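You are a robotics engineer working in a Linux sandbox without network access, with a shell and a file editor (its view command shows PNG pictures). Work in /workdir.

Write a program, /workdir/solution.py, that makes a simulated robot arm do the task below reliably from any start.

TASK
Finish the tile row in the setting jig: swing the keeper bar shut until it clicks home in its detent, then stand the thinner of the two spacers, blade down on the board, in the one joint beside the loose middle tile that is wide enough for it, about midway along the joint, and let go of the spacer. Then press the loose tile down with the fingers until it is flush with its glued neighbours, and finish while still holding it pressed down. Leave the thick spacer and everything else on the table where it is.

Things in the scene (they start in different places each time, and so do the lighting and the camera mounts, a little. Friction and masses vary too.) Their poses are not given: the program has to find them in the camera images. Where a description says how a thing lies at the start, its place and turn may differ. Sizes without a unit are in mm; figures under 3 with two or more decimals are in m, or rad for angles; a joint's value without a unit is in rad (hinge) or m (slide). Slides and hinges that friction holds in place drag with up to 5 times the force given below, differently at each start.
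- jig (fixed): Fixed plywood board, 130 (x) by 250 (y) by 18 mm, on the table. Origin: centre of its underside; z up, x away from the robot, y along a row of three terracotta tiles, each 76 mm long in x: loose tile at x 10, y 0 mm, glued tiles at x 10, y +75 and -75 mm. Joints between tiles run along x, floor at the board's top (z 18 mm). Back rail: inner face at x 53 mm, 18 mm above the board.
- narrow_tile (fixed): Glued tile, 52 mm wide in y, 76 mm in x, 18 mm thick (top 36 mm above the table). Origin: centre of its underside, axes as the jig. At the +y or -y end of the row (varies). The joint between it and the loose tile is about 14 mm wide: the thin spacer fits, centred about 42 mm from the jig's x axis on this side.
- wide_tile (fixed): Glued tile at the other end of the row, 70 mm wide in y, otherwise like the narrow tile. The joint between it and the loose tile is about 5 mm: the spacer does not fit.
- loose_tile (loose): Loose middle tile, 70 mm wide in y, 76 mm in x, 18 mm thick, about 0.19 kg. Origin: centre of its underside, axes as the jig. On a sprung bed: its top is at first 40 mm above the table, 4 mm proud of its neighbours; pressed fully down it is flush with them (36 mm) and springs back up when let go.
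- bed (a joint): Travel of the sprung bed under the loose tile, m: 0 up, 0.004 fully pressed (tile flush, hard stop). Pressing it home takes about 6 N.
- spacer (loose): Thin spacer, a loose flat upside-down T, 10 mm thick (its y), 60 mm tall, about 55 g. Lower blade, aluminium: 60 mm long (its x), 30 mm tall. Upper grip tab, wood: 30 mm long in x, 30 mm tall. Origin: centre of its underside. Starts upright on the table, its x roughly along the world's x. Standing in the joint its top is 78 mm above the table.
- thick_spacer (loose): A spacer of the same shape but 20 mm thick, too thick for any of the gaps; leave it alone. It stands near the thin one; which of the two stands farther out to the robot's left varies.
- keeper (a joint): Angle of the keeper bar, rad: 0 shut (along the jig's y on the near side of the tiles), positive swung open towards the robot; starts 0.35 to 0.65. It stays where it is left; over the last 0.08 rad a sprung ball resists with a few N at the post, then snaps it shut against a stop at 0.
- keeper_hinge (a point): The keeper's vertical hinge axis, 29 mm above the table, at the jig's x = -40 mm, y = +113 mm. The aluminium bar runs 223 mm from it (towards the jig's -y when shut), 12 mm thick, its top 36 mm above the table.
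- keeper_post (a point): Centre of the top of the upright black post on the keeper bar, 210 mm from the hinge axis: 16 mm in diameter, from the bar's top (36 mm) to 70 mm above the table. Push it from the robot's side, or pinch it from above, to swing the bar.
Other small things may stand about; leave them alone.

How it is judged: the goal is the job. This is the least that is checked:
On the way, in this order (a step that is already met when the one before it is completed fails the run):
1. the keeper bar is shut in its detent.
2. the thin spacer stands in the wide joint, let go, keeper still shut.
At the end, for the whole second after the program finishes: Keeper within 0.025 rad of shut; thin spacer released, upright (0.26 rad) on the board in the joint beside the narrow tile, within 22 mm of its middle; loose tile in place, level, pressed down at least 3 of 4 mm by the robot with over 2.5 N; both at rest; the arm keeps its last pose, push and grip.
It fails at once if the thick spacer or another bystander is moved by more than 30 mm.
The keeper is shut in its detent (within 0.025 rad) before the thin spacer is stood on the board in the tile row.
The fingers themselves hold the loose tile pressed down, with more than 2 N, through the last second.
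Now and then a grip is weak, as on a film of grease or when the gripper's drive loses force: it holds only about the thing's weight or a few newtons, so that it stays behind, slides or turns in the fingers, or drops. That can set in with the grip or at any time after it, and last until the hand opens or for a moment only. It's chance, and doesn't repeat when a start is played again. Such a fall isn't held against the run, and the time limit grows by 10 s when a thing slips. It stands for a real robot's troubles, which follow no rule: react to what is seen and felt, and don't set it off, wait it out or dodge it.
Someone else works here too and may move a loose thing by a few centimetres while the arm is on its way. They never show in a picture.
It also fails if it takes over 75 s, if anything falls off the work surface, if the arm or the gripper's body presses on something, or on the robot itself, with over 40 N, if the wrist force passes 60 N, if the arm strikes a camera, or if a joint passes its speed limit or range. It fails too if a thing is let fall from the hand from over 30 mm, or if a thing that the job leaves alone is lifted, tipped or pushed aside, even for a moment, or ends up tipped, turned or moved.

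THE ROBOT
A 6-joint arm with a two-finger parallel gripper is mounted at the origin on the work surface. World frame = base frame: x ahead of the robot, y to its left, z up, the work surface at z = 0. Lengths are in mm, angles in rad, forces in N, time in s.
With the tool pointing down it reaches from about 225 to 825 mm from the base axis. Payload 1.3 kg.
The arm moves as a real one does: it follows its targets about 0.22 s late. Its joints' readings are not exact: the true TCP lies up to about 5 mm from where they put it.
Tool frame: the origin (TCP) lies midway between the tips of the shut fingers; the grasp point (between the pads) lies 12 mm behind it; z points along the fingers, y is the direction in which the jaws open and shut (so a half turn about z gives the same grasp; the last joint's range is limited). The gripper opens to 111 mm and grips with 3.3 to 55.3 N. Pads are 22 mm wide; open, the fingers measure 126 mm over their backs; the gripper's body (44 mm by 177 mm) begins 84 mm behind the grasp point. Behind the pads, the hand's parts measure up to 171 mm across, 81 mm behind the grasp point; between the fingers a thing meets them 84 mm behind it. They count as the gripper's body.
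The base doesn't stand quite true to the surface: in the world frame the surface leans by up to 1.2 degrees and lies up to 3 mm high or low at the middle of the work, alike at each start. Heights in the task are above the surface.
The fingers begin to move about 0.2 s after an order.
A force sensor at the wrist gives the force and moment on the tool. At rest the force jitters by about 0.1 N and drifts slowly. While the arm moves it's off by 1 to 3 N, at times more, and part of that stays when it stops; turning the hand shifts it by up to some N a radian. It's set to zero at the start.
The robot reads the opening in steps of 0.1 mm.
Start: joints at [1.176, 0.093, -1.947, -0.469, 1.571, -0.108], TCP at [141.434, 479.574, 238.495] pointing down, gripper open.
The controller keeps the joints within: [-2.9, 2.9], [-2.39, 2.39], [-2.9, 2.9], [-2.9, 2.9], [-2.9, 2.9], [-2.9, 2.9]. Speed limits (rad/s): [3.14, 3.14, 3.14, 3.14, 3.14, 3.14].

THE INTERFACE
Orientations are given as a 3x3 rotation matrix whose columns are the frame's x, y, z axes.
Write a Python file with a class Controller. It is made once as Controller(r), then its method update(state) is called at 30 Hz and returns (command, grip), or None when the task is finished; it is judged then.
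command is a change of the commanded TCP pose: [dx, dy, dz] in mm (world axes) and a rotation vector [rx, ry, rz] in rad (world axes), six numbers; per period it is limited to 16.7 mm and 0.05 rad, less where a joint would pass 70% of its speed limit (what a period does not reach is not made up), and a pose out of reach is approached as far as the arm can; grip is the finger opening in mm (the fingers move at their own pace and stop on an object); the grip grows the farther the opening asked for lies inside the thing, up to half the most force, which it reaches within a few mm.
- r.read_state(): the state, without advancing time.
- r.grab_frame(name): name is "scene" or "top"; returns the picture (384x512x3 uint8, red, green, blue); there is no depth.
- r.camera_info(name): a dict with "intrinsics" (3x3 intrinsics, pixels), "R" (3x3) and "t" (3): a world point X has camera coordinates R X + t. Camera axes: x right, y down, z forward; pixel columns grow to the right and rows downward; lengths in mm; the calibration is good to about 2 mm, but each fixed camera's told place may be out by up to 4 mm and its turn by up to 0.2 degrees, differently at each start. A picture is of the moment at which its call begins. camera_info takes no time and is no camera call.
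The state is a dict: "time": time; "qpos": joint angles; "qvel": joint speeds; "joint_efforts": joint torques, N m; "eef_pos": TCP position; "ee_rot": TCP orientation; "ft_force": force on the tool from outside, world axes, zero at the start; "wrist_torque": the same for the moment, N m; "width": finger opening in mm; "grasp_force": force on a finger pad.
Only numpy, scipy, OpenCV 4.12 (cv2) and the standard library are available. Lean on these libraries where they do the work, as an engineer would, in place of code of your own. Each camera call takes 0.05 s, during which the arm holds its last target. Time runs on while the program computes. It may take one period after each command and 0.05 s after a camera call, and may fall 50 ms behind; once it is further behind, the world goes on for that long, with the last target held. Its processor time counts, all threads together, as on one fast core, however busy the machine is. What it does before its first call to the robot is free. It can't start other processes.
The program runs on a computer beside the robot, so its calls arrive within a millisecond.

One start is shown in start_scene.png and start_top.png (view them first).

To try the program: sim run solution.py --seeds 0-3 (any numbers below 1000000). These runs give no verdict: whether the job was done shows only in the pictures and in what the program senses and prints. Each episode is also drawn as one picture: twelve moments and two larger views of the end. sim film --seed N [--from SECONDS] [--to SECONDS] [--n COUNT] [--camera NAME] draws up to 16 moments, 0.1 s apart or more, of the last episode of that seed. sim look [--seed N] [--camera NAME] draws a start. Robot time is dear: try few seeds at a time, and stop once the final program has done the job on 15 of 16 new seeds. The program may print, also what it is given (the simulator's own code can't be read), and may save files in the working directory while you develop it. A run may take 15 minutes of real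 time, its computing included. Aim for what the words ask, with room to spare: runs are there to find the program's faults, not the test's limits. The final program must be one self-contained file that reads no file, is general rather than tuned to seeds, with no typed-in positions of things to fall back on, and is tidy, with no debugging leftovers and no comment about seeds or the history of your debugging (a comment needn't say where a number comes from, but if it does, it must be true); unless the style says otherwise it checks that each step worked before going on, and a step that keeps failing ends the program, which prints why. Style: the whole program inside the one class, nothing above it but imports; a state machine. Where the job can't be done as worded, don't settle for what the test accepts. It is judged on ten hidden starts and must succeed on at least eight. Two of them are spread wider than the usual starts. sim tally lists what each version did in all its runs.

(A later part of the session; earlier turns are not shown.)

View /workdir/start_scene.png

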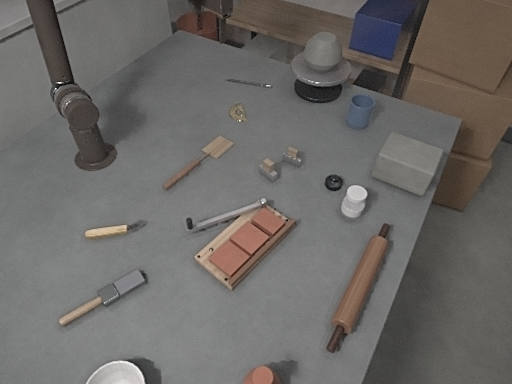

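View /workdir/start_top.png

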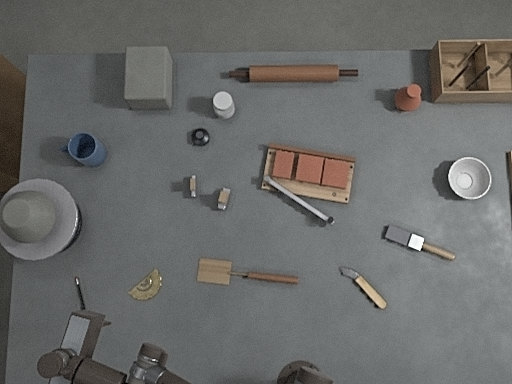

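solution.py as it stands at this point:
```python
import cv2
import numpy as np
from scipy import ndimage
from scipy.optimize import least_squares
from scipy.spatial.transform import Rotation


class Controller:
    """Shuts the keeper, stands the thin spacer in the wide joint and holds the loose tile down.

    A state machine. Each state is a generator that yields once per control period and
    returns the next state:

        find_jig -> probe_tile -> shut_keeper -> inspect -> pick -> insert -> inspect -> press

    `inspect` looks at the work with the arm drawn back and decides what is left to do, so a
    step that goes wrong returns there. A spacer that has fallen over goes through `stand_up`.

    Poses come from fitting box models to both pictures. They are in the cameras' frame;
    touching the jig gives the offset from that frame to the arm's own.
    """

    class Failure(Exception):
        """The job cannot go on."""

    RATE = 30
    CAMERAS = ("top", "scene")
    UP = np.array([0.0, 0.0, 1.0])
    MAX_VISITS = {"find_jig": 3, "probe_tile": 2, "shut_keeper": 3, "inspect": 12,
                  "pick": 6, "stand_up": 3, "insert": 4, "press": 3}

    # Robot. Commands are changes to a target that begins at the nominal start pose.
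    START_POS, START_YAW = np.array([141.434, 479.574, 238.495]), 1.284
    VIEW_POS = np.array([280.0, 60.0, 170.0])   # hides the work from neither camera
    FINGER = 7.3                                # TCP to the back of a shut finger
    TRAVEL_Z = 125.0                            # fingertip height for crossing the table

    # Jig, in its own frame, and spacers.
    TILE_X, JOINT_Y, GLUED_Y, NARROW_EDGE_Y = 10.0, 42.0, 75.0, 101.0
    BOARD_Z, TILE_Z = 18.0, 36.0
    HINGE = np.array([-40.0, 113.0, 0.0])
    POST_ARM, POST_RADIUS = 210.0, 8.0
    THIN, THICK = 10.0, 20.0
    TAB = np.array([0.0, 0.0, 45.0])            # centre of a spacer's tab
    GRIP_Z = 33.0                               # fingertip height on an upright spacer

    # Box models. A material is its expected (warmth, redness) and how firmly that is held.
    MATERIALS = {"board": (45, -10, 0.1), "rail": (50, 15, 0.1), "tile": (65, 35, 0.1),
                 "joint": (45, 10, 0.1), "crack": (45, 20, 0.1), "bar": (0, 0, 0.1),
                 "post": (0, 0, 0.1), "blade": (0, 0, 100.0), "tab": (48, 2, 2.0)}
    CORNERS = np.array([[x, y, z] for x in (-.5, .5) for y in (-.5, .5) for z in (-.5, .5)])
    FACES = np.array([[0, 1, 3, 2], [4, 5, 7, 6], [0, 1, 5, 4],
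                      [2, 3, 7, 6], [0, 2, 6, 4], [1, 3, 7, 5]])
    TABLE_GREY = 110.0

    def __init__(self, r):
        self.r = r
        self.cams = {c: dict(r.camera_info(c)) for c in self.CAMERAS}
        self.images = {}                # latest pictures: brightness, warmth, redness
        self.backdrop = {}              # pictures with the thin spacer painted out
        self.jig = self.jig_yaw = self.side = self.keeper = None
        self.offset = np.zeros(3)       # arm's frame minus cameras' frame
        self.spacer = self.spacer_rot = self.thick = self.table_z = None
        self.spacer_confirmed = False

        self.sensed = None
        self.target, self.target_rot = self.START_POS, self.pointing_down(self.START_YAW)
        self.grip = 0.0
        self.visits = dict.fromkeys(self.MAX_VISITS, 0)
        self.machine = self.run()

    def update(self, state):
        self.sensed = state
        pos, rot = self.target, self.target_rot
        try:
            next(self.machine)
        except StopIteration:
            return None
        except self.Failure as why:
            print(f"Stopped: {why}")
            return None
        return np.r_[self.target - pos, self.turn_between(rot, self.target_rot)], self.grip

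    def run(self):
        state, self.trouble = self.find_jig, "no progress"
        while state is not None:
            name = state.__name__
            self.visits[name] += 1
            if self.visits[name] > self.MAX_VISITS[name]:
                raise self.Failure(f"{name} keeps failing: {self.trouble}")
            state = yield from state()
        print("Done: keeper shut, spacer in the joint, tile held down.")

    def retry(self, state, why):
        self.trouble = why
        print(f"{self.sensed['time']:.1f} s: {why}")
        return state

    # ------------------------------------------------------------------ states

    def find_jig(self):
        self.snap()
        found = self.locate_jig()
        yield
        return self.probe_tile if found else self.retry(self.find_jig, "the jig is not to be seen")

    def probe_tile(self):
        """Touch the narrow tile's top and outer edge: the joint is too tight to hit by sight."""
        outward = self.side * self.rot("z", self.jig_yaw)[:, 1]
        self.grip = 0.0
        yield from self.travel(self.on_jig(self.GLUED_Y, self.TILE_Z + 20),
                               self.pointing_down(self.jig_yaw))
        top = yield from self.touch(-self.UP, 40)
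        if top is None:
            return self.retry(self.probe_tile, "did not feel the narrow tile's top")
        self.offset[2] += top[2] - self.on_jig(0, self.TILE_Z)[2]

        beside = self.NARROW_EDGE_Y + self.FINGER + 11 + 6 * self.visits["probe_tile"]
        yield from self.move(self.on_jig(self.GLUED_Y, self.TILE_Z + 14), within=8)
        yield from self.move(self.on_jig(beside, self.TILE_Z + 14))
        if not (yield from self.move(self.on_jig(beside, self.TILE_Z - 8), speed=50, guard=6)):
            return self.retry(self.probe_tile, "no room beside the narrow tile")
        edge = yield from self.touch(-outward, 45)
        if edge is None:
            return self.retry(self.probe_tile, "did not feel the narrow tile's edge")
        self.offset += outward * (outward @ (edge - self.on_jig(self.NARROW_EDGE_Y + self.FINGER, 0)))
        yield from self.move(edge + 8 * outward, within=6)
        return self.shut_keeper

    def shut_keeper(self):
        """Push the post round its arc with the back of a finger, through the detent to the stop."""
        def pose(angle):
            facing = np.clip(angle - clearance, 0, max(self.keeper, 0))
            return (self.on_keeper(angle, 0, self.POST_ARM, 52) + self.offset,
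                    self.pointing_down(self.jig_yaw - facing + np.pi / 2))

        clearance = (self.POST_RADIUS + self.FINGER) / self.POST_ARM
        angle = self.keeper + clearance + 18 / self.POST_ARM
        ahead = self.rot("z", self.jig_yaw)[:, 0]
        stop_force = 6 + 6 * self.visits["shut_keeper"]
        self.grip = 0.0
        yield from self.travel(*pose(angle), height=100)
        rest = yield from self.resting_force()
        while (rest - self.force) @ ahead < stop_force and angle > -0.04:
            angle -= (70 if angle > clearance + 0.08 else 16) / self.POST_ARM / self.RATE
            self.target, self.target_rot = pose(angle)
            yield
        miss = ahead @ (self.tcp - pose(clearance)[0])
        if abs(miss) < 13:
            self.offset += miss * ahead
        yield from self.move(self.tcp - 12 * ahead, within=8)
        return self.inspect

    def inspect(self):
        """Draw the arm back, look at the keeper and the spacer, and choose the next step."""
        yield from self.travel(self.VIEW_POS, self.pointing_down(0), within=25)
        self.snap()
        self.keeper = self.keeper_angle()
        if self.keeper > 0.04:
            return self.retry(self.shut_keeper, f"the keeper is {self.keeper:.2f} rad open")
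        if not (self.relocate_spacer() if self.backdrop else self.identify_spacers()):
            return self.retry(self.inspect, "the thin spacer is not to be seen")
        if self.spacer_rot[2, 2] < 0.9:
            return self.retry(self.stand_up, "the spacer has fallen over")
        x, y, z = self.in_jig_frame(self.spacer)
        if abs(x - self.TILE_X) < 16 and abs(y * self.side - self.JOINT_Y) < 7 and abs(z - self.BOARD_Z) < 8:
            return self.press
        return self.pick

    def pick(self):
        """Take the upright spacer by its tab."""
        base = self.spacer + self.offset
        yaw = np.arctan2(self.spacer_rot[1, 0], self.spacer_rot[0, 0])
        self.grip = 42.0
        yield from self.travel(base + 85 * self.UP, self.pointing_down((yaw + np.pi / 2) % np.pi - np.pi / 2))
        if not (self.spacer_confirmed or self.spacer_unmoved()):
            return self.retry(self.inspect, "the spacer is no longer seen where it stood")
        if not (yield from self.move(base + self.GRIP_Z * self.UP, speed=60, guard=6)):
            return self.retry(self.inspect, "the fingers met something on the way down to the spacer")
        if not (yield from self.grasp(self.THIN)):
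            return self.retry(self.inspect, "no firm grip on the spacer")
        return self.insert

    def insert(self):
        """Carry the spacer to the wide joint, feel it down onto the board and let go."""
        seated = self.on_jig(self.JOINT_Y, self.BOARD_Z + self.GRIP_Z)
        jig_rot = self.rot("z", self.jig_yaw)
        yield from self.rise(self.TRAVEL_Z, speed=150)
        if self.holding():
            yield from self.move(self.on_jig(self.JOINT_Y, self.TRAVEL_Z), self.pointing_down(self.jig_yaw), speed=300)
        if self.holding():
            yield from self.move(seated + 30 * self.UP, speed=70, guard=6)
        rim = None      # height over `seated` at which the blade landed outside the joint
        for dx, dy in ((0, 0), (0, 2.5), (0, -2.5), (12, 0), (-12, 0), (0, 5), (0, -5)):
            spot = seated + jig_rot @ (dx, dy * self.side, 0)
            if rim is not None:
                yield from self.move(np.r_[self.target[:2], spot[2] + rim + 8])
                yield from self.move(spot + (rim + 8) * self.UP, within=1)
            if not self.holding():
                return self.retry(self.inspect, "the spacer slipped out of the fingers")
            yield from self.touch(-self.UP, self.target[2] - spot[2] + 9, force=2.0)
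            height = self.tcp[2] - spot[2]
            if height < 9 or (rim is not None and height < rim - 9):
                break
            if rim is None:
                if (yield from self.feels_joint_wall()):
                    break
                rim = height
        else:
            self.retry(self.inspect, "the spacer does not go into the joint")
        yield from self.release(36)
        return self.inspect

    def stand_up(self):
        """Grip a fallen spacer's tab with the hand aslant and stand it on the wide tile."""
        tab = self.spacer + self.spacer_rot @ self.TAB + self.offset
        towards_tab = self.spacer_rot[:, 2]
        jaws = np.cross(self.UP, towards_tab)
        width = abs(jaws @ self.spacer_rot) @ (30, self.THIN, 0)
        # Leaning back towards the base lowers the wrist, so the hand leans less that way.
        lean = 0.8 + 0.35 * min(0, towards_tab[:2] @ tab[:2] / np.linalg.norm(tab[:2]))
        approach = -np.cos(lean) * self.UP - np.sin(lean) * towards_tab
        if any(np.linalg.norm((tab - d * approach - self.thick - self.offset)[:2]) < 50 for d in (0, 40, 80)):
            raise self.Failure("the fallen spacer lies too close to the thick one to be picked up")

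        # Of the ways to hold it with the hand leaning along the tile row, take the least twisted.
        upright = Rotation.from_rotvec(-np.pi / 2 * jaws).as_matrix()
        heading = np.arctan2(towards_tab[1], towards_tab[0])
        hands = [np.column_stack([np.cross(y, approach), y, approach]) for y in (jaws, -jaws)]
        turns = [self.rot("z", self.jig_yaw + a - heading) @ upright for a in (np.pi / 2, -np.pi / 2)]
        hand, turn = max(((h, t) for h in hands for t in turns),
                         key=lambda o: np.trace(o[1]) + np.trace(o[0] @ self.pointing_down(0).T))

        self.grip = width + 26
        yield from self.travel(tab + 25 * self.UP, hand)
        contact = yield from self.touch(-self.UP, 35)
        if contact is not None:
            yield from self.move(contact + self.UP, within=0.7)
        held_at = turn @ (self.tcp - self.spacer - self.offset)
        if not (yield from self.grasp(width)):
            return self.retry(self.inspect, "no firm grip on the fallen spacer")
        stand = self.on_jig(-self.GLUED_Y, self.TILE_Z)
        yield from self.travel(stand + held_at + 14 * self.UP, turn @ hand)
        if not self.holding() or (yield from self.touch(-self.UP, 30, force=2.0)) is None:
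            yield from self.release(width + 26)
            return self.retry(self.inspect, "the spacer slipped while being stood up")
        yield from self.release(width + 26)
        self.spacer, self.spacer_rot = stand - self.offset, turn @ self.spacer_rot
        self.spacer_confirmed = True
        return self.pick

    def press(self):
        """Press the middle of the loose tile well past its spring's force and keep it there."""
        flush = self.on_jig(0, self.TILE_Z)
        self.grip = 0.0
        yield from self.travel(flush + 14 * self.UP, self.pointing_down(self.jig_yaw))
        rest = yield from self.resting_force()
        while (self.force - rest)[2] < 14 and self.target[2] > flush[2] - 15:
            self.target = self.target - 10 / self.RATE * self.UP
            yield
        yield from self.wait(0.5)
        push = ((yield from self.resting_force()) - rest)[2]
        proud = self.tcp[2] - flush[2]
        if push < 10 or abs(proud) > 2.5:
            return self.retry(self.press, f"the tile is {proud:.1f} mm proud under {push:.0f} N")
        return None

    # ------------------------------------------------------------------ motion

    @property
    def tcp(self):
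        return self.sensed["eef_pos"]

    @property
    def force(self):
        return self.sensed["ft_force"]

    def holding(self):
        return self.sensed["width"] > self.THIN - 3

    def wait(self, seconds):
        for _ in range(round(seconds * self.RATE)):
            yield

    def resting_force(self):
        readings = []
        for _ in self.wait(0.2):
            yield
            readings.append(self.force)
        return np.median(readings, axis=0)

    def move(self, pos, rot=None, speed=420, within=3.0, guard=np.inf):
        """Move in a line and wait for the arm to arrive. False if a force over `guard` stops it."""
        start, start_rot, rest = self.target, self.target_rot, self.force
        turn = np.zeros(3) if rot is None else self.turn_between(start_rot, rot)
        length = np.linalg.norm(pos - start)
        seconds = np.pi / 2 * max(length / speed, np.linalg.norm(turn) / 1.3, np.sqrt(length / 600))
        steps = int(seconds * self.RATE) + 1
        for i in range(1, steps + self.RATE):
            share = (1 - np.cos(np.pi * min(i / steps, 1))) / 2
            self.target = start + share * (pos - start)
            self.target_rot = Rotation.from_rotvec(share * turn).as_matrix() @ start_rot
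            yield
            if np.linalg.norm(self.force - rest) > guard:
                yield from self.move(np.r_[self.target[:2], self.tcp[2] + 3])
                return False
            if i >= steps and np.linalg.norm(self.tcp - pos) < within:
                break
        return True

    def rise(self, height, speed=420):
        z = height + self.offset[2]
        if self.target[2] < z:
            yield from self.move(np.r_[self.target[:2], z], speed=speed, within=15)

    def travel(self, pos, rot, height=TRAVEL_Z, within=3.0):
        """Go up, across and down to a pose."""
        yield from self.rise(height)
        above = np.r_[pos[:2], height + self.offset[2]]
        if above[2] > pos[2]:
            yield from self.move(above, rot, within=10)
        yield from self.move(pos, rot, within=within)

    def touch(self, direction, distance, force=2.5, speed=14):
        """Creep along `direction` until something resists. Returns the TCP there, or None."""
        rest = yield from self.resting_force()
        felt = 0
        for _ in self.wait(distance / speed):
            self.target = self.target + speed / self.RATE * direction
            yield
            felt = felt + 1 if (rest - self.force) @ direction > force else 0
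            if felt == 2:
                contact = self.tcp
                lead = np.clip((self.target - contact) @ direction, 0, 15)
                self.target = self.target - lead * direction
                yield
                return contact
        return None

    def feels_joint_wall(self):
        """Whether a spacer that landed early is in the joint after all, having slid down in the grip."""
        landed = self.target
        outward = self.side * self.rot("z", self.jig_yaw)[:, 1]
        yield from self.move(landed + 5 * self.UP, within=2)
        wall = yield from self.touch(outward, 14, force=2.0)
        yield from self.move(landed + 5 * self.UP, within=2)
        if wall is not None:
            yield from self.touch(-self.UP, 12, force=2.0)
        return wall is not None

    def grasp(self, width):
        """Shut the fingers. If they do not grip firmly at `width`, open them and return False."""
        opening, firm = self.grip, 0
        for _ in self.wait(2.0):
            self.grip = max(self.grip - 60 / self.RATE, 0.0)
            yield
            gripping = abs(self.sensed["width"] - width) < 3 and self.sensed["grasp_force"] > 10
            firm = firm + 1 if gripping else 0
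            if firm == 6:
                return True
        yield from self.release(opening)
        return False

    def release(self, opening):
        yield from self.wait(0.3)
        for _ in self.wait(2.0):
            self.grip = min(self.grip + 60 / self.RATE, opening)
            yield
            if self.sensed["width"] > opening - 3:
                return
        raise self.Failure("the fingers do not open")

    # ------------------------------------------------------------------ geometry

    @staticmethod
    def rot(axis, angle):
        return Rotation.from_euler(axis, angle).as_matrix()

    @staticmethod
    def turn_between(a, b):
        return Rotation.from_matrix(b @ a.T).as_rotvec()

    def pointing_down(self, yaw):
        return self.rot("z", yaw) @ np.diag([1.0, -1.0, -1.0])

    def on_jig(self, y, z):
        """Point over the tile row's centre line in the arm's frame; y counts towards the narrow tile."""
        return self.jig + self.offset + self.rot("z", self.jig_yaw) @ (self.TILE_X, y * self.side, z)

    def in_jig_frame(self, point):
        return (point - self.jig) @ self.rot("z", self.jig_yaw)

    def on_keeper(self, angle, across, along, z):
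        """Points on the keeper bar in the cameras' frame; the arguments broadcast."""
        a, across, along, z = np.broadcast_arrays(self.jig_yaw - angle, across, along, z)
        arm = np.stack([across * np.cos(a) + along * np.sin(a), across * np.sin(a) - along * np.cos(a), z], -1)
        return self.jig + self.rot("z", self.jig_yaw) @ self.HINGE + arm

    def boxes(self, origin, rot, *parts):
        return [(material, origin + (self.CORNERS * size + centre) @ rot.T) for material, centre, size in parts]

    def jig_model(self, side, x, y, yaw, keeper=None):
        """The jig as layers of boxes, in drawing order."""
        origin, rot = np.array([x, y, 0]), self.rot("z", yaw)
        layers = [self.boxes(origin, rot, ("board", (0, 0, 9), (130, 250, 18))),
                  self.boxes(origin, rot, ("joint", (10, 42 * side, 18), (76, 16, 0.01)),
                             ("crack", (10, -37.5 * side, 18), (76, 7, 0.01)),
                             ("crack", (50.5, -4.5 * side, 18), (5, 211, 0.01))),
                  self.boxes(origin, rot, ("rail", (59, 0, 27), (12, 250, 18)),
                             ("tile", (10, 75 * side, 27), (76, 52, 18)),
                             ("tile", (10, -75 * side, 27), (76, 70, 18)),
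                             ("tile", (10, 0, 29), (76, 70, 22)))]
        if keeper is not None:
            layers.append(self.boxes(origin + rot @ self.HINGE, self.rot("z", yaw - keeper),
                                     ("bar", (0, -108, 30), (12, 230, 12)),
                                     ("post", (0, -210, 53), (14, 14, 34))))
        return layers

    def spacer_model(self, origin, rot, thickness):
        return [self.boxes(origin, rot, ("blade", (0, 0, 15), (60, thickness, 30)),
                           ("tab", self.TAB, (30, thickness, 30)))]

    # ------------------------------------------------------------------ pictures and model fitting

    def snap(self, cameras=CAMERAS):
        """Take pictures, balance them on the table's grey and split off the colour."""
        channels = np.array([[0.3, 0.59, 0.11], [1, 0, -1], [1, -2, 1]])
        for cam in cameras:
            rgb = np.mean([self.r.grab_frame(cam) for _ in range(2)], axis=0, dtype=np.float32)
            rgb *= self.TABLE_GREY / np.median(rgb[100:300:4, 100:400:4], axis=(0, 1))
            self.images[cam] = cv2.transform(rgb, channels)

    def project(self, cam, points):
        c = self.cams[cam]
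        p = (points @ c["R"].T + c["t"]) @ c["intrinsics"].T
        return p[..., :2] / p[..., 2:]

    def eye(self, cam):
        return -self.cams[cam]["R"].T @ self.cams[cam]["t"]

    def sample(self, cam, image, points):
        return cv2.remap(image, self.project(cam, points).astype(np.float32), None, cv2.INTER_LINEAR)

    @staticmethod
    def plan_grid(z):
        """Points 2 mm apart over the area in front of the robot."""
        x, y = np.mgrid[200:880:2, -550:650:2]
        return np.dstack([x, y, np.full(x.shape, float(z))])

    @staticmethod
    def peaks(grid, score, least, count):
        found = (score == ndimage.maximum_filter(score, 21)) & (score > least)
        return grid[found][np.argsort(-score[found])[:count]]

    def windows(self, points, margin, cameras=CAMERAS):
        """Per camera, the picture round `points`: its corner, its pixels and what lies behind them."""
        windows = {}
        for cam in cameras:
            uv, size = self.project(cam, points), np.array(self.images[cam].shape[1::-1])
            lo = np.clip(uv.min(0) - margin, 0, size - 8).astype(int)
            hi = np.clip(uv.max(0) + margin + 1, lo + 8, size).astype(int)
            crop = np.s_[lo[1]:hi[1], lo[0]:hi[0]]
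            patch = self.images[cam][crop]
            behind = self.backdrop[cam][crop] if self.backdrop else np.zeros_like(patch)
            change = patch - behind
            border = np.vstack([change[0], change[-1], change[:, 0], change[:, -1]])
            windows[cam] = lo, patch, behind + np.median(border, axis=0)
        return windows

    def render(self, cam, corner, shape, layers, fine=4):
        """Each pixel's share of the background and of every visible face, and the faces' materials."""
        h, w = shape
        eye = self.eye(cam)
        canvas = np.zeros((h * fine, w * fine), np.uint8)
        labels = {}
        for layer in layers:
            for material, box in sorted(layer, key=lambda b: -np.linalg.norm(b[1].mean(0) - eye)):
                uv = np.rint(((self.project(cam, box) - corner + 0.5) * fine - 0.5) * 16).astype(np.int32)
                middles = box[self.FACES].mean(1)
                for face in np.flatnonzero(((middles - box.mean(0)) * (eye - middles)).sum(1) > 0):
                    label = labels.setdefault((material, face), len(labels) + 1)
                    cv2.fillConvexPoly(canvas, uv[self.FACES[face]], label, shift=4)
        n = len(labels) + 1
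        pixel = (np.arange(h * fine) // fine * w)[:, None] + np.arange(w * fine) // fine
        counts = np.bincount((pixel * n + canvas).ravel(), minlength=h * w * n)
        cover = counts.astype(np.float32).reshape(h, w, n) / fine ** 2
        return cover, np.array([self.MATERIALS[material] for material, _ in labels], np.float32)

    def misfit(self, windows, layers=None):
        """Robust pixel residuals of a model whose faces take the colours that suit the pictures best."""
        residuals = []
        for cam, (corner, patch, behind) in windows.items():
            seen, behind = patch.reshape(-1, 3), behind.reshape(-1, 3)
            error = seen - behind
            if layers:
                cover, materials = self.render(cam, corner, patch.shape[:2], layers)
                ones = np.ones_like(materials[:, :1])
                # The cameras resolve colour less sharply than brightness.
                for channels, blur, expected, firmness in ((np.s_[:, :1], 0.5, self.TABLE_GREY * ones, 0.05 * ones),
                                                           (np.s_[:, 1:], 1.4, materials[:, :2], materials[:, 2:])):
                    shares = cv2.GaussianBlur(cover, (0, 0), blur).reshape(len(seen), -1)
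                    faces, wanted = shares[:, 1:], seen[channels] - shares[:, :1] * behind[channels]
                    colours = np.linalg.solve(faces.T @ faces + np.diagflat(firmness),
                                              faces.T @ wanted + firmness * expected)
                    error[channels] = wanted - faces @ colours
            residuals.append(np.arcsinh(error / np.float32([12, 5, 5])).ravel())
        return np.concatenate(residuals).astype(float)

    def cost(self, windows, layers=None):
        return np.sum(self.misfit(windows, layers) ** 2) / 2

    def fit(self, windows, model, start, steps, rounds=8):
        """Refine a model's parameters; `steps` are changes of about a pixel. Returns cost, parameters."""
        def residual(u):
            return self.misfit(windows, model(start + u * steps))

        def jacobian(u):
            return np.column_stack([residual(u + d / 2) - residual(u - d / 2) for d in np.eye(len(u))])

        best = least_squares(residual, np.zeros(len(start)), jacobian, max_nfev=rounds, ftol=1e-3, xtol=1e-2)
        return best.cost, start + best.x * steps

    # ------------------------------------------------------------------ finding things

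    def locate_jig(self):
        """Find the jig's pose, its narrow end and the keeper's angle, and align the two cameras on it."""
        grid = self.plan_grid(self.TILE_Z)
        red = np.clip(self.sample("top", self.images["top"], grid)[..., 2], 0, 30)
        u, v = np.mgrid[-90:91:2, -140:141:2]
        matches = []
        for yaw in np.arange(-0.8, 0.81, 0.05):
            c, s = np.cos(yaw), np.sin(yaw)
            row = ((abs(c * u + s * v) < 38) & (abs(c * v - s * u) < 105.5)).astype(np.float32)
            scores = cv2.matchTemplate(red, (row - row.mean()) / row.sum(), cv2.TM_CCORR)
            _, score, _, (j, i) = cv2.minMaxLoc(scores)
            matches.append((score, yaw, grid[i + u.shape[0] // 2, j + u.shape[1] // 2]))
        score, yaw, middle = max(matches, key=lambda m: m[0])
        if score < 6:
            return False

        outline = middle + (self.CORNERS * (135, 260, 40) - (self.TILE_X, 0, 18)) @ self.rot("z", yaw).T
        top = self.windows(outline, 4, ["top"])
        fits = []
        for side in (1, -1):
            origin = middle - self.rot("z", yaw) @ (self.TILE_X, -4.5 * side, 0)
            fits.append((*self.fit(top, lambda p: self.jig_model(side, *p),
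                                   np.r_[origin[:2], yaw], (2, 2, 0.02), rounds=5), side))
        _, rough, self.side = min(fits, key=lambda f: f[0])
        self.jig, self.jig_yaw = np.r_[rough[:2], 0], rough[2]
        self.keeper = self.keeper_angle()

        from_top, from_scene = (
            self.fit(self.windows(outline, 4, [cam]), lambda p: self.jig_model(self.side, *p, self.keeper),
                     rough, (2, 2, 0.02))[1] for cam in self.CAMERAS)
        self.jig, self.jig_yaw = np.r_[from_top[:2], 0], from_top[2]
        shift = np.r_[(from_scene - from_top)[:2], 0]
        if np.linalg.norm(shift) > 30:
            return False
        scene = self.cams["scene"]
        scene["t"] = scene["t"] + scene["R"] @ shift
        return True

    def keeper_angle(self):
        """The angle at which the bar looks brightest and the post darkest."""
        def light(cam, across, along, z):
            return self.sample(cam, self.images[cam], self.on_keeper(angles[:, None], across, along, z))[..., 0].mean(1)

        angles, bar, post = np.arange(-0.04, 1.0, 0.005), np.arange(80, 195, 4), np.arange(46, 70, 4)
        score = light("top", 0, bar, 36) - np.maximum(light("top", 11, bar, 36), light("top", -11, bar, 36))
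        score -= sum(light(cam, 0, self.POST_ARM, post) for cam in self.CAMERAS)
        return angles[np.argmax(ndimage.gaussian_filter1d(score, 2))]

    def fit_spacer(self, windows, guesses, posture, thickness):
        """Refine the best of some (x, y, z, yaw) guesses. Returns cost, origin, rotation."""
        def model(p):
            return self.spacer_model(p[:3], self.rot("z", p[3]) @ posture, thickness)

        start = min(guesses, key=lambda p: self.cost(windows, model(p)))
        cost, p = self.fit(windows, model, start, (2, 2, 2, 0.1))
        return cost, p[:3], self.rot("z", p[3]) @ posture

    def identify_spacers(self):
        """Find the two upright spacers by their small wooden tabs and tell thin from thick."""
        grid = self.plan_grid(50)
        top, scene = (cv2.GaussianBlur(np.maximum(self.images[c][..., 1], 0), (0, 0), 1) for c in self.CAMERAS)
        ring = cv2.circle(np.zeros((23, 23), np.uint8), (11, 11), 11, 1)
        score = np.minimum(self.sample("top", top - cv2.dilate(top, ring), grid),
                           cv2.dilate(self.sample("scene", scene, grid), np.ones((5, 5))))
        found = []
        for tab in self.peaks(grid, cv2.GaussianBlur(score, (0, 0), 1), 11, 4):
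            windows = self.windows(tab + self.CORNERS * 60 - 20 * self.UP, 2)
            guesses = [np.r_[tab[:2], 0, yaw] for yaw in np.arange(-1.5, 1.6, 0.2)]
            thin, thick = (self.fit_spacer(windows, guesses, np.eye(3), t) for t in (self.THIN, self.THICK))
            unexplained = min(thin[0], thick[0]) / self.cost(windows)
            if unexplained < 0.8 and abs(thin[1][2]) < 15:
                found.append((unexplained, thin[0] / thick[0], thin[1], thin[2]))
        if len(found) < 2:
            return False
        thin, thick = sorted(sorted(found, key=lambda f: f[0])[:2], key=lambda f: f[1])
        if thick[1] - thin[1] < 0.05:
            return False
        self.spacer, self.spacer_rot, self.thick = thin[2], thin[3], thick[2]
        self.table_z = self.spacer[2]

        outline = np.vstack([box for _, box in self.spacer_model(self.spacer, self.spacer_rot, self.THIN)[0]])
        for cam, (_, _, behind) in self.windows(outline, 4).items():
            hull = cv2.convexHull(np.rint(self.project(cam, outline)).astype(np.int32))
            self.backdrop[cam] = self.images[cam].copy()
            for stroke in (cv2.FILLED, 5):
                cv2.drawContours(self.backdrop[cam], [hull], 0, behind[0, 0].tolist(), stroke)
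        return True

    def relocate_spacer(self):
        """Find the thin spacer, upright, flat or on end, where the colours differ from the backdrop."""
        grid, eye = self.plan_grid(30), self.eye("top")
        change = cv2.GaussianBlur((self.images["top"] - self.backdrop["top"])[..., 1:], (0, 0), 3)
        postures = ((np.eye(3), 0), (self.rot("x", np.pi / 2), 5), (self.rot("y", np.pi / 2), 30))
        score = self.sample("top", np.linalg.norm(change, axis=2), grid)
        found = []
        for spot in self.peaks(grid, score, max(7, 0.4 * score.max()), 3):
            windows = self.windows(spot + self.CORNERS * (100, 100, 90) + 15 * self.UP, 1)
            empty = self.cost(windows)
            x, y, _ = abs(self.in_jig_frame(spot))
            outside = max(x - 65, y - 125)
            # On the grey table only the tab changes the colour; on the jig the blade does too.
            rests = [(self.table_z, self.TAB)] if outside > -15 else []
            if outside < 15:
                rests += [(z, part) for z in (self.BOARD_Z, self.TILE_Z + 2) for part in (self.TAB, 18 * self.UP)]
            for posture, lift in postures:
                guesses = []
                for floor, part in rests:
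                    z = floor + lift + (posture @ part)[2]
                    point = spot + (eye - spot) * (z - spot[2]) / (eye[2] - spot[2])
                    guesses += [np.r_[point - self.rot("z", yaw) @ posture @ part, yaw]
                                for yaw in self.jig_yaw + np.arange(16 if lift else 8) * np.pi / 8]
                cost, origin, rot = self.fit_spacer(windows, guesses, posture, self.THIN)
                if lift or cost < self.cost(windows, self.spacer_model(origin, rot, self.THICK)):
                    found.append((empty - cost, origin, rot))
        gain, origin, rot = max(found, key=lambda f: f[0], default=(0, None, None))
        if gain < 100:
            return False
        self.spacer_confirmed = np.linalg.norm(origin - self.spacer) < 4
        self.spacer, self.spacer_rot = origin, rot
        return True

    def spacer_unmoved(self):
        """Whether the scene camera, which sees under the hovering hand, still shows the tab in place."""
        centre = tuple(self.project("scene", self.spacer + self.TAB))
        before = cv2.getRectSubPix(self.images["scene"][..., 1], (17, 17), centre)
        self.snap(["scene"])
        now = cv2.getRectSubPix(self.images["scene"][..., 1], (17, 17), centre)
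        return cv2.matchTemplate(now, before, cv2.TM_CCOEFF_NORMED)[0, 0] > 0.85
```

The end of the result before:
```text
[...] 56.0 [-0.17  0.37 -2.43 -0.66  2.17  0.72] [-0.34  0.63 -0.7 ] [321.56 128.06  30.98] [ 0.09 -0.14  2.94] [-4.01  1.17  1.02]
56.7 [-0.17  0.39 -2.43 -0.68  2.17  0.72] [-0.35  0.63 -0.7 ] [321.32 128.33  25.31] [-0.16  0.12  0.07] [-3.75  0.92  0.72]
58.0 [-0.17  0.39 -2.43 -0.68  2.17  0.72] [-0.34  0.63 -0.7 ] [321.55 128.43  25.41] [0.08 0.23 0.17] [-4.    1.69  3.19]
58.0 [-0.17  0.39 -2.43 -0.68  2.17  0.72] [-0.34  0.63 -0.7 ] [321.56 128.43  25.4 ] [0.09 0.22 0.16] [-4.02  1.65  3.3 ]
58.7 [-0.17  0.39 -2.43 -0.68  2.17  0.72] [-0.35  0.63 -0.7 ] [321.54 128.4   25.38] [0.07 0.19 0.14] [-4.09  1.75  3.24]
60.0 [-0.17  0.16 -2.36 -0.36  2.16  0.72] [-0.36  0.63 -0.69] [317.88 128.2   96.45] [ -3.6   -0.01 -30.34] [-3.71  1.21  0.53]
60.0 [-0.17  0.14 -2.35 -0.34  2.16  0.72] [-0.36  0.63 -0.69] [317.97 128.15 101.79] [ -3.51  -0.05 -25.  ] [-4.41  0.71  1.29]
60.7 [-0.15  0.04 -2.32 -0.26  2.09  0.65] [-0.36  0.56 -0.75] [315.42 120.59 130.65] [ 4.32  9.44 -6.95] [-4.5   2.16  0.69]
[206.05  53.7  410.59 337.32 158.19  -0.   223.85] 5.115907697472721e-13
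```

```bash
cd /workdir; a=$(sim film --seed 0 --from 35.6 --to 35.7 --n 1 --camera top| awk '{print $2}'); cp $a a.png; b=$(sim film --seed 0 --from 35.6 --to 35.7 --n 1| awk '{print $2}'); cp $b b.png; c=$(sim film --seed 0 --from 28.4 --to 28.5 --n 1| awk '{print $2}'); cp $c c.png; python3 -c "
import cv2,numpy as np
o=[]
for f,(u,v) in zip('abc',((.7,.46),(.43,.74),(.48,.55))):
    a=cv2.imread(f+'.png'); print(a.shape); h,w=a.shape[:2]; w=h*4//3
    o.append(cv2.resize(cv2.getRectSubPix(a,(h//3,h//3),(u*w,v*h)),(600,600),interpolation=cv2.INTER_CUBIC))
cv2.imwrite('v.png',np.hstack(o))"; sim tally
```

View /workdir/v.png

```text
(450, 1200, 3)
(450, 1200, 3)
(450, 1200, 3)
version 1, grab.py: 14 runs, on seeds 0-1,3,5,7,9,12-14,17,19,21-23; peak wrist force 0 N, highest fall 0 mm, largest shift of a thing to be left alone 0 mm
version 2, exp.py: 1 runs, on seeds 5; peak wrist force 25 N, highest fall 0 mm, largest shift of a thing to be left alone 0 mm
version 3, dev.py: 2 runs, on seeds 0-1; peak wrist force 25 N, highest fall 1 mm, largest shift of a thing to be left alone 24 mm
The program as it stands hasn't run.
```

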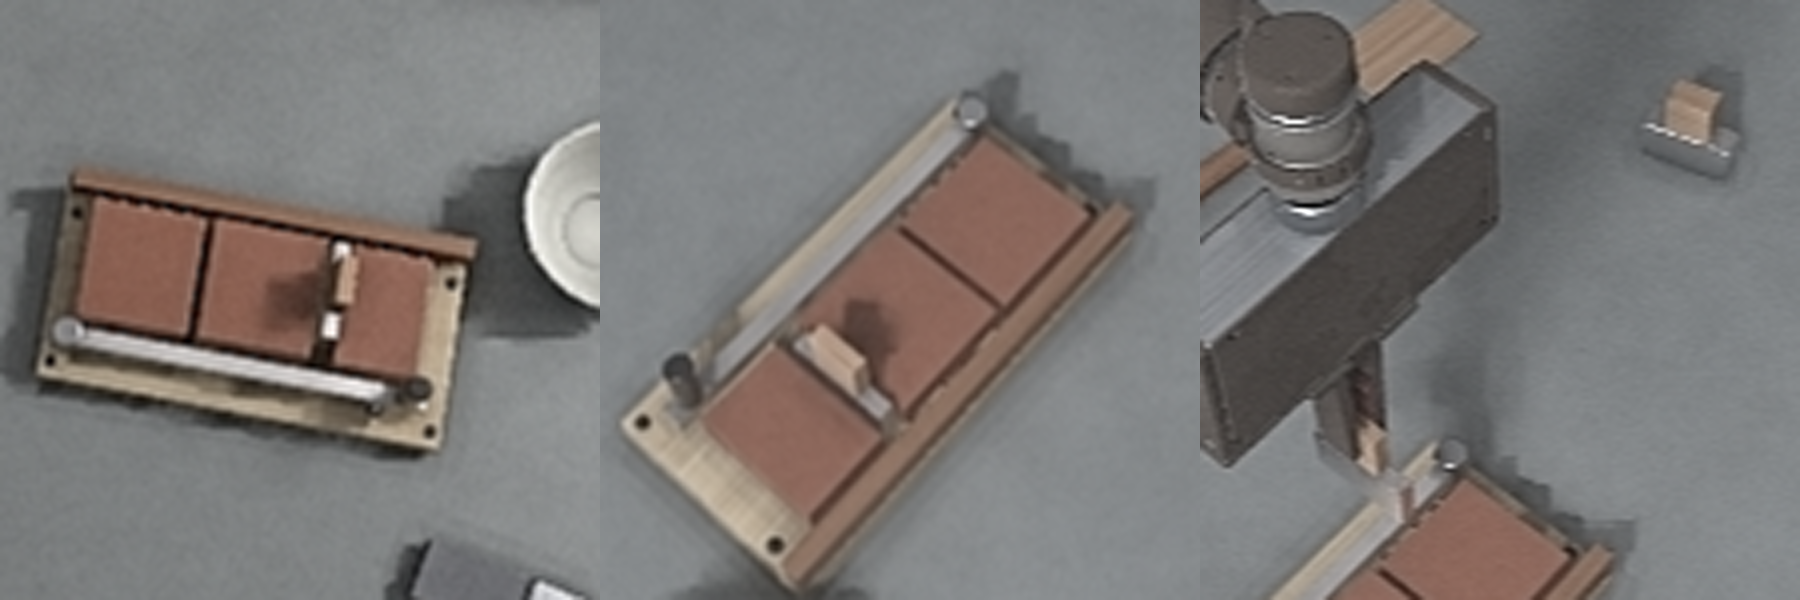

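```bash
cd /workdir; cat > ed.py <<'E'
s=open('solution.py').read()
def rep(a,b):
    global s
    assert s.count(a)==1,(s.count(a),a)
    s=s.replace(a,b)
def between(a,b,new):
    global s
    i=s.index(a); j=s.index(b,i); s=s[:i]+new+s[j:]
def save(): open('solution.py','w').write(s)
E
python3 - <<'E'
from ed import *
rep("[280.0, 60.0, 170.0]","[260.0, 60.0, 160.0]")
rep("self.pointing_down(0), within=25)","self.pointing_down(0))")
rep('''        x, y, z = self.in_jig_frame(self.spacer)
        if abs(x - self.TILE_X) < 16 and abs(y * self.side - self.JOINT_Y) < 7 and abs(z - self.BOARD_Z) < 8:
            return self.press
        return self.pick
''','''        return self.press if self.in_joint(self.spacer, self.spacer_rot) else self.pick
''')
rep('''    def on_keeper(''','''    def in_joint(self, origin, rot):
        x, y, z = self.in_jig_frame(origin)
        return (abs(x - self.TILE_X) < 16 and abs(y * self.side - self.JOINT_Y) < 6 and abs(z - self.BOARD_Z) < 7
                and abs(rot[:, 0] @ self.rot("z", self.jig_yaw)[:, 1]) < 0.2)

    def on_keeper(''')
between("    def spacer_model(","    # ------------------------------------------------------------------ pictures",'''    def spacer_model(self, origin, rot, thickness, sunk=0):
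        """A spacer, less the lowest `sunk` mm of its blade."""
        return [self.boxes(origin, rot, ("blade", (0, 0, 15 + sunk / 2), (60, thickness, 30 - sunk)),
                           ("tab", self.TAB, (30, thickness, 30)))]

''')
rep("guesses, posture, thickness):","guesses, posture, thickness, sunk=0):")
rep("@ posture, thickness)","@ posture, thickness, sunk)")
between("    def relocate_spacer(","    def spacer_unmoved",'''    def relocate_spacer(self):
        """Find the thin spacer again by what differs from the backdrop."""
        joint = self.on_jig(self.JOINT_Y, self.BOARD_Z) - self.offset
        along = self.rot("z", self.jig_yaw)[:, 0]
        windows = self.windows(joint + self.CORNERS * (90, 50, 50) + 40 * self.UP, 1)
        guesses = [np.r_[joint + d * along, self.jig_yaw] for d in range(-12, 13, 4)]
        cost, origin, rot = self.fit_spacer(windows, guesses, np.eye(3), self.THIN, sunk=19)
        gain = self.cost(windows) - cost
        other = max(self.spacer_sightings(), key=lambda f: f[0], default=None)
        if not (self.in_joint(origin, rot) and self.tab_is_seen(origin, rot)
                and gain > (0.8 * other[0] if other else self.LEAST_GAIN)):
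            if other is None:
                return False
            _, origin, rot = other
        self.spacer_confirmed = np.linalg.norm(origin - self.spacer) < 4
        self.spacer, self.spacer_rot = origin, rot
        return True

    def spacer_sightings(self):
        """Yield (gain in fit, origin, rotation) of upright, flat and on-end spacers on table or jig."""
        grid, eye = self.plan_grid(30), self.eye("top")
        change = cv2.GaussianBlur((self.images["top"] - self.backdrop["top"])[..., 1:], (0, 0), 3)
        score = self.sample("top", np.linalg.norm(change, axis=2), grid)
        score[(grid[..., 0] < self.VIEW_POS[0] + 50) & (abs(grid[..., 1] - self.VIEW_POS[1]) < 150)] = 0  # the arm
        postures = ((np.eye(3), 0), (self.rot("x", np.pi / 2), 5), (self.rot("y", np.pi / 2), 30))
        for spot in self.peaks(grid, score, max(6, 0.3 * score.max()), 3):
            windows = self.windows(spot + self.CORNERS * (100, 100, 90) + 15 * self.UP, 1)
            empty = self.cost(windows)
            x, y, _ = abs(self.in_jig_frame(spot))
            outside = max(x - 65, y - 125)
            # On the grey table only the tab changes the colour; on the jig the blade does too.
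            rests = [(self.table_z, self.TAB)] if outside > -15 else []
            if outside < 15:
                rests += [(self.TILE_Z + 2, z * self.UP) for z in (15, 30, 45)]
            for posture, lift in postures:
                guesses = []
                for floor, part in rests:
                    z = floor + lift + (posture @ part)[2]
                    point = spot + (eye - spot) * (z - spot[2]) / (eye[2] - spot[2])
                    guesses += [np.r_[point - self.rot("z", yaw) @ posture @ part, yaw]
                                for yaw in self.jig_yaw + np.arange(16 if lift else 8) * np.pi / 8]
                cost, origin, rot = self.fit_spacer(windows, guesses, posture, self.THIN)
                is_thin = cost < self.cost(windows, self.spacer_model(origin, rot, self.THICK))
                if is_thin and empty - cost > self.LEAST_GAIN and self.tab_is_seen(origin, rot):
                    yield empty - cost, origin, rot

    def tab_is_seen(self, origin, rot):
        """Whether both cameras show wood at a spacer's tab where the backdrop had none."""
        tab = (origin + rot @ (self.TAB + 5 * self.UP)).reshape(1, 1, 3)
        now, before = (np.array([self.sample(c, pictures[c], tab)[0, 0] for c in self.CAMERAS])
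                       for pictures in (self.images, self.backdrop))
        return now[:, 1].min() > 15 and np.linalg.norm((now - before)[:, 1:], axis=1).mean() > 8

''')
rep("    TABLE_GREY = 110.0\n","    TABLE_GREY = 110.0\n    LEAST_GAIN = 200.0                          # drop in misfit that counts as seeing a spacer\n")
rep("edge = yield from self.touch(-outward, 45)","edge = yield from self.touch(-outward, 45, speed=18)")
rep("self.TILE_Z + 20),","self.TILE_Z + 18),")
rep("if height < 9 or","if height < 10 or")
rep("lean = 0.8 + 0.35 *","lean = 0.8 + 0.25 *")
rep("yield from self.travel(tab + 25 * self.UP, hand)","yield from self.travel(tab - 4 * towards_tab + 25 * self.UP, hand)")
rep('''        self.machine = self.run()''','''        self.trouble = "no progress"
        self.machine = self.run()''')
rep('state, self.trouble = self.find_jig, "no progress"','state = self.find_jig')
save()
E
cat > tr.py <<'E'
import pickle,sys,numpy as np
from scipy.spatial.transform import Rotation
np.set_printoptions(suppress=True,precision=2,linewidth=200)
from solution import Controller
class R:
    def camera_info(s,c): return {}
class C(Controller):
    def fit_spacer(s,w,g,p,t,sunk=0):
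        r=super().fit_spacer(w,g,p,t,sunk); e=s.cost(w); print('     ',sunk,'%.2f gain %d thick %d'%(r[0]/e,e-r[0],e-s.cost(w,s.spacer_model(r[1],r[2],20))),s.in_jig_frame(r[1]),r[2][2],s.tab_is_seen(*r[1:])); return r
L,P,S=pickle.load(open(sys.argv[1],'rb'))
c=C(R()); c.__dict__.update(S)
for i in range(2,len(P)):
    if P[i]['top'] is P[i-1]['top']: continue
    c.images=P[i]; ok=c.relocate_spacer(); print(i,ok,c.in_jig_frame(c.spacer),c.in_joint(c.spacer,c.spacer_rot))
E
python3 tr.py logs/1_571.pkl
```

```text
      19 0.40 gain 1377 thick 352 [13.26 42.38 17.86] [0. 0. 1.] True
      0 0.81 gain 214 thick 202 [-202.39  310.29   -7.09] [0. 0. 1.] False
      0 0.82 gain 211 thick 185 [-178.91  270.12   -3.36] [0. 1. 0.] False
      0 0.80 gain 234 thick 250 [-215.    350.51   29.92] [-1.  0.  0.] False
      0 1.16 gain -385 thick -912 [-19.78  50.69  38.47] [0. 0. 1.] False
      0 1.30 gain -717 thick -955 [-25.75  43.7   41.07] [0. 1. 0.] True
      0 0.87 gain 303 thick -390 [-30.78  46.93  60.98] [-1.  0.  0.] True
      0 0.95 gain 127 thick -235 [39.47 43.99 37.3 ] [0. 0. 1.] False
      0 1.05 gain -118 thick -200 [97.85 43.85 36.36] [0. 1. 0.] True
      0 0.84 gain 365 thick -153 [54.94 47.9  60.88] [-1.  0.  0.] True
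3 True [13.26 42.38 17.86] True
      19 0.45 gain 1334 thick 293 [13.46 43.25 17.85] [0. 0. 1.] True
      0 0.81 gain 206 thick 208 [-202.79  308.15  -10.35] [0. 0. 1.] False
      0 0.87 gain 144 thick 119 [-179.99  267.74   -2.26] [0. 1. 0.] False
      0 0.78 gain 241 thick 257 [-216.58  347.22   33.45] [-1.  0.  0.] False
      0 0.93 gain 178 thick -170 [38.47 42.9  37.86] [0. 0. 1.] False
      0 1.09 gain -243 thick -428 [39.75 57.45 42.2 ] [0. 1. 0.] False
      0 0.81 gain 487 thick -127 [55.36 43.56 59.77] [-1.  0.  0.] True
      0 1.15 gain -420 thick -872 [-18.6   54.73  37.85] [0. 0. 1.] False
      0 1.23 gain -641 thick -887 [-25.    46.73  42.48] [0. 1. 0.] True
      0 0.93 gain 207 thick -456 [-27.84  53.31  62.45] [-1.  0.  0.] True
4 True [13.46 43.25 17.85] True
      19 0.45 gain 1340 thick 298 [13.5  43.24 17.93] [0. 0. 1.] True
      0 0.89 gain 334 thick 431 [-201.74  316.18  -15.72] [0. 0. 1.] False
      0 0.85 gain 471 thick 456 [-178.94  272.43    1.02] [0. 1. 0.] False
      0 0.89 gain 337 thick 397 [-167.36  342.68   25.47] [-1.  0.  0.] False
      0 0.47 gain 732 thick 595 [-103.39  437.8    -1.33] [0. 0. 1.] False
      0 0.57 gain 592 thick 583 [-106.73  479.95    4.01] [0. 1. 0.] False
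      0 0.52 gain 665 thick 527 [-126.62  458.42   23.89] [-1.  0.  0.] False
      0 0.92 gain 195 thick 119 [-176.2   374.25   -2.9 ] [0. 0. 1.] False
      0 0.81 gain 442 thick 469 [-193.16  344.81   -4.21] [0. 1. 0.] False
      0 0.86 gain 331 thick 299 [-204.84  409.96   15.7 ] [-1.  0.  0.] True
5 True [13.5  43.24 17.93] True
      19 0.45 gain 1343 thick 319 [13.41 43.22 17.92] [0. 0. 1.] True
      0 0.91 gain 365 thick 498 [-199.65  317.02  -13.31] [0. 0. 1.] False
      0 0.81 gain 748 thick 768 [-234.81  332.21    8.31] [0. 1. 0.] False
      0 0.91 gain 357 thick 520 [-212.56  348.61   35.36] [-1.  0.  0.] False
      0 0.47 gain 740 thick 601 [-103.42  438.02   -2.63] [0. 0. 1.] False
      0 0.57 gain 597 thick 591 [-106.37  479.96    3.62] [0. 1. 0.] False
      0 0.52 gain 672 thick 544 [-127.09  458.49   24.59] [-1.  0.  0.] False
      0 0.93 gain 176 thick 97 [-176.    374.01   -4.08] [0. 0. 1.] False
      0 0.81 gain 479 thick 489 [-198.78  349.83   -0.34] [0. 1. 0.] False
      0 0.87 gain 322 thick 283 [-204.21  410.78   15.17] [-1.  0.  0.] True
7 True [13.41 43.22 17.92] True
      19 0.45 gain 1345 thick 314 [13.29 43.24 18.03] [0. 0. 1.] True
      0 0.48 gain 1412 thick 1444 [-108.14  429.38   -4.37] [0. 0. 1.] False
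      0 0.44 gain 1522 thick 1522 [-111.76  469.43    1.35] [0. 1. 0.] False
      0 0.51 gain 1334 thick 1369 [-131.72  450.44   18.67] [-1.  0.  0.] False
      0 0.88 gain 481 thick 617 [-179.58  370.17   -5.3 ] [0. 0. 1.] False
      0 0.71 gain 1146 thick 1194 [-195.33  333.64   -4.15] [0. 1. 0.] True
      0 0.86 gain 532 thick 770 [-147.95  340.41   23.13] [-1.  0.  0.] False
      0 0.85 gain 783 thick 1099 [-195.88  309.29  -15.37] [0. 0. 1.] False
      0 0.78 gain 1152 thick 1170 [-226.18  284.58    0.39] [0. 1. 0.] False
      0 0.88 gain 615 thick 869 [-209.8   273.7    20.17] [-1.  0.  0.] False
8 True [13.29 43.24 18.03] True
```

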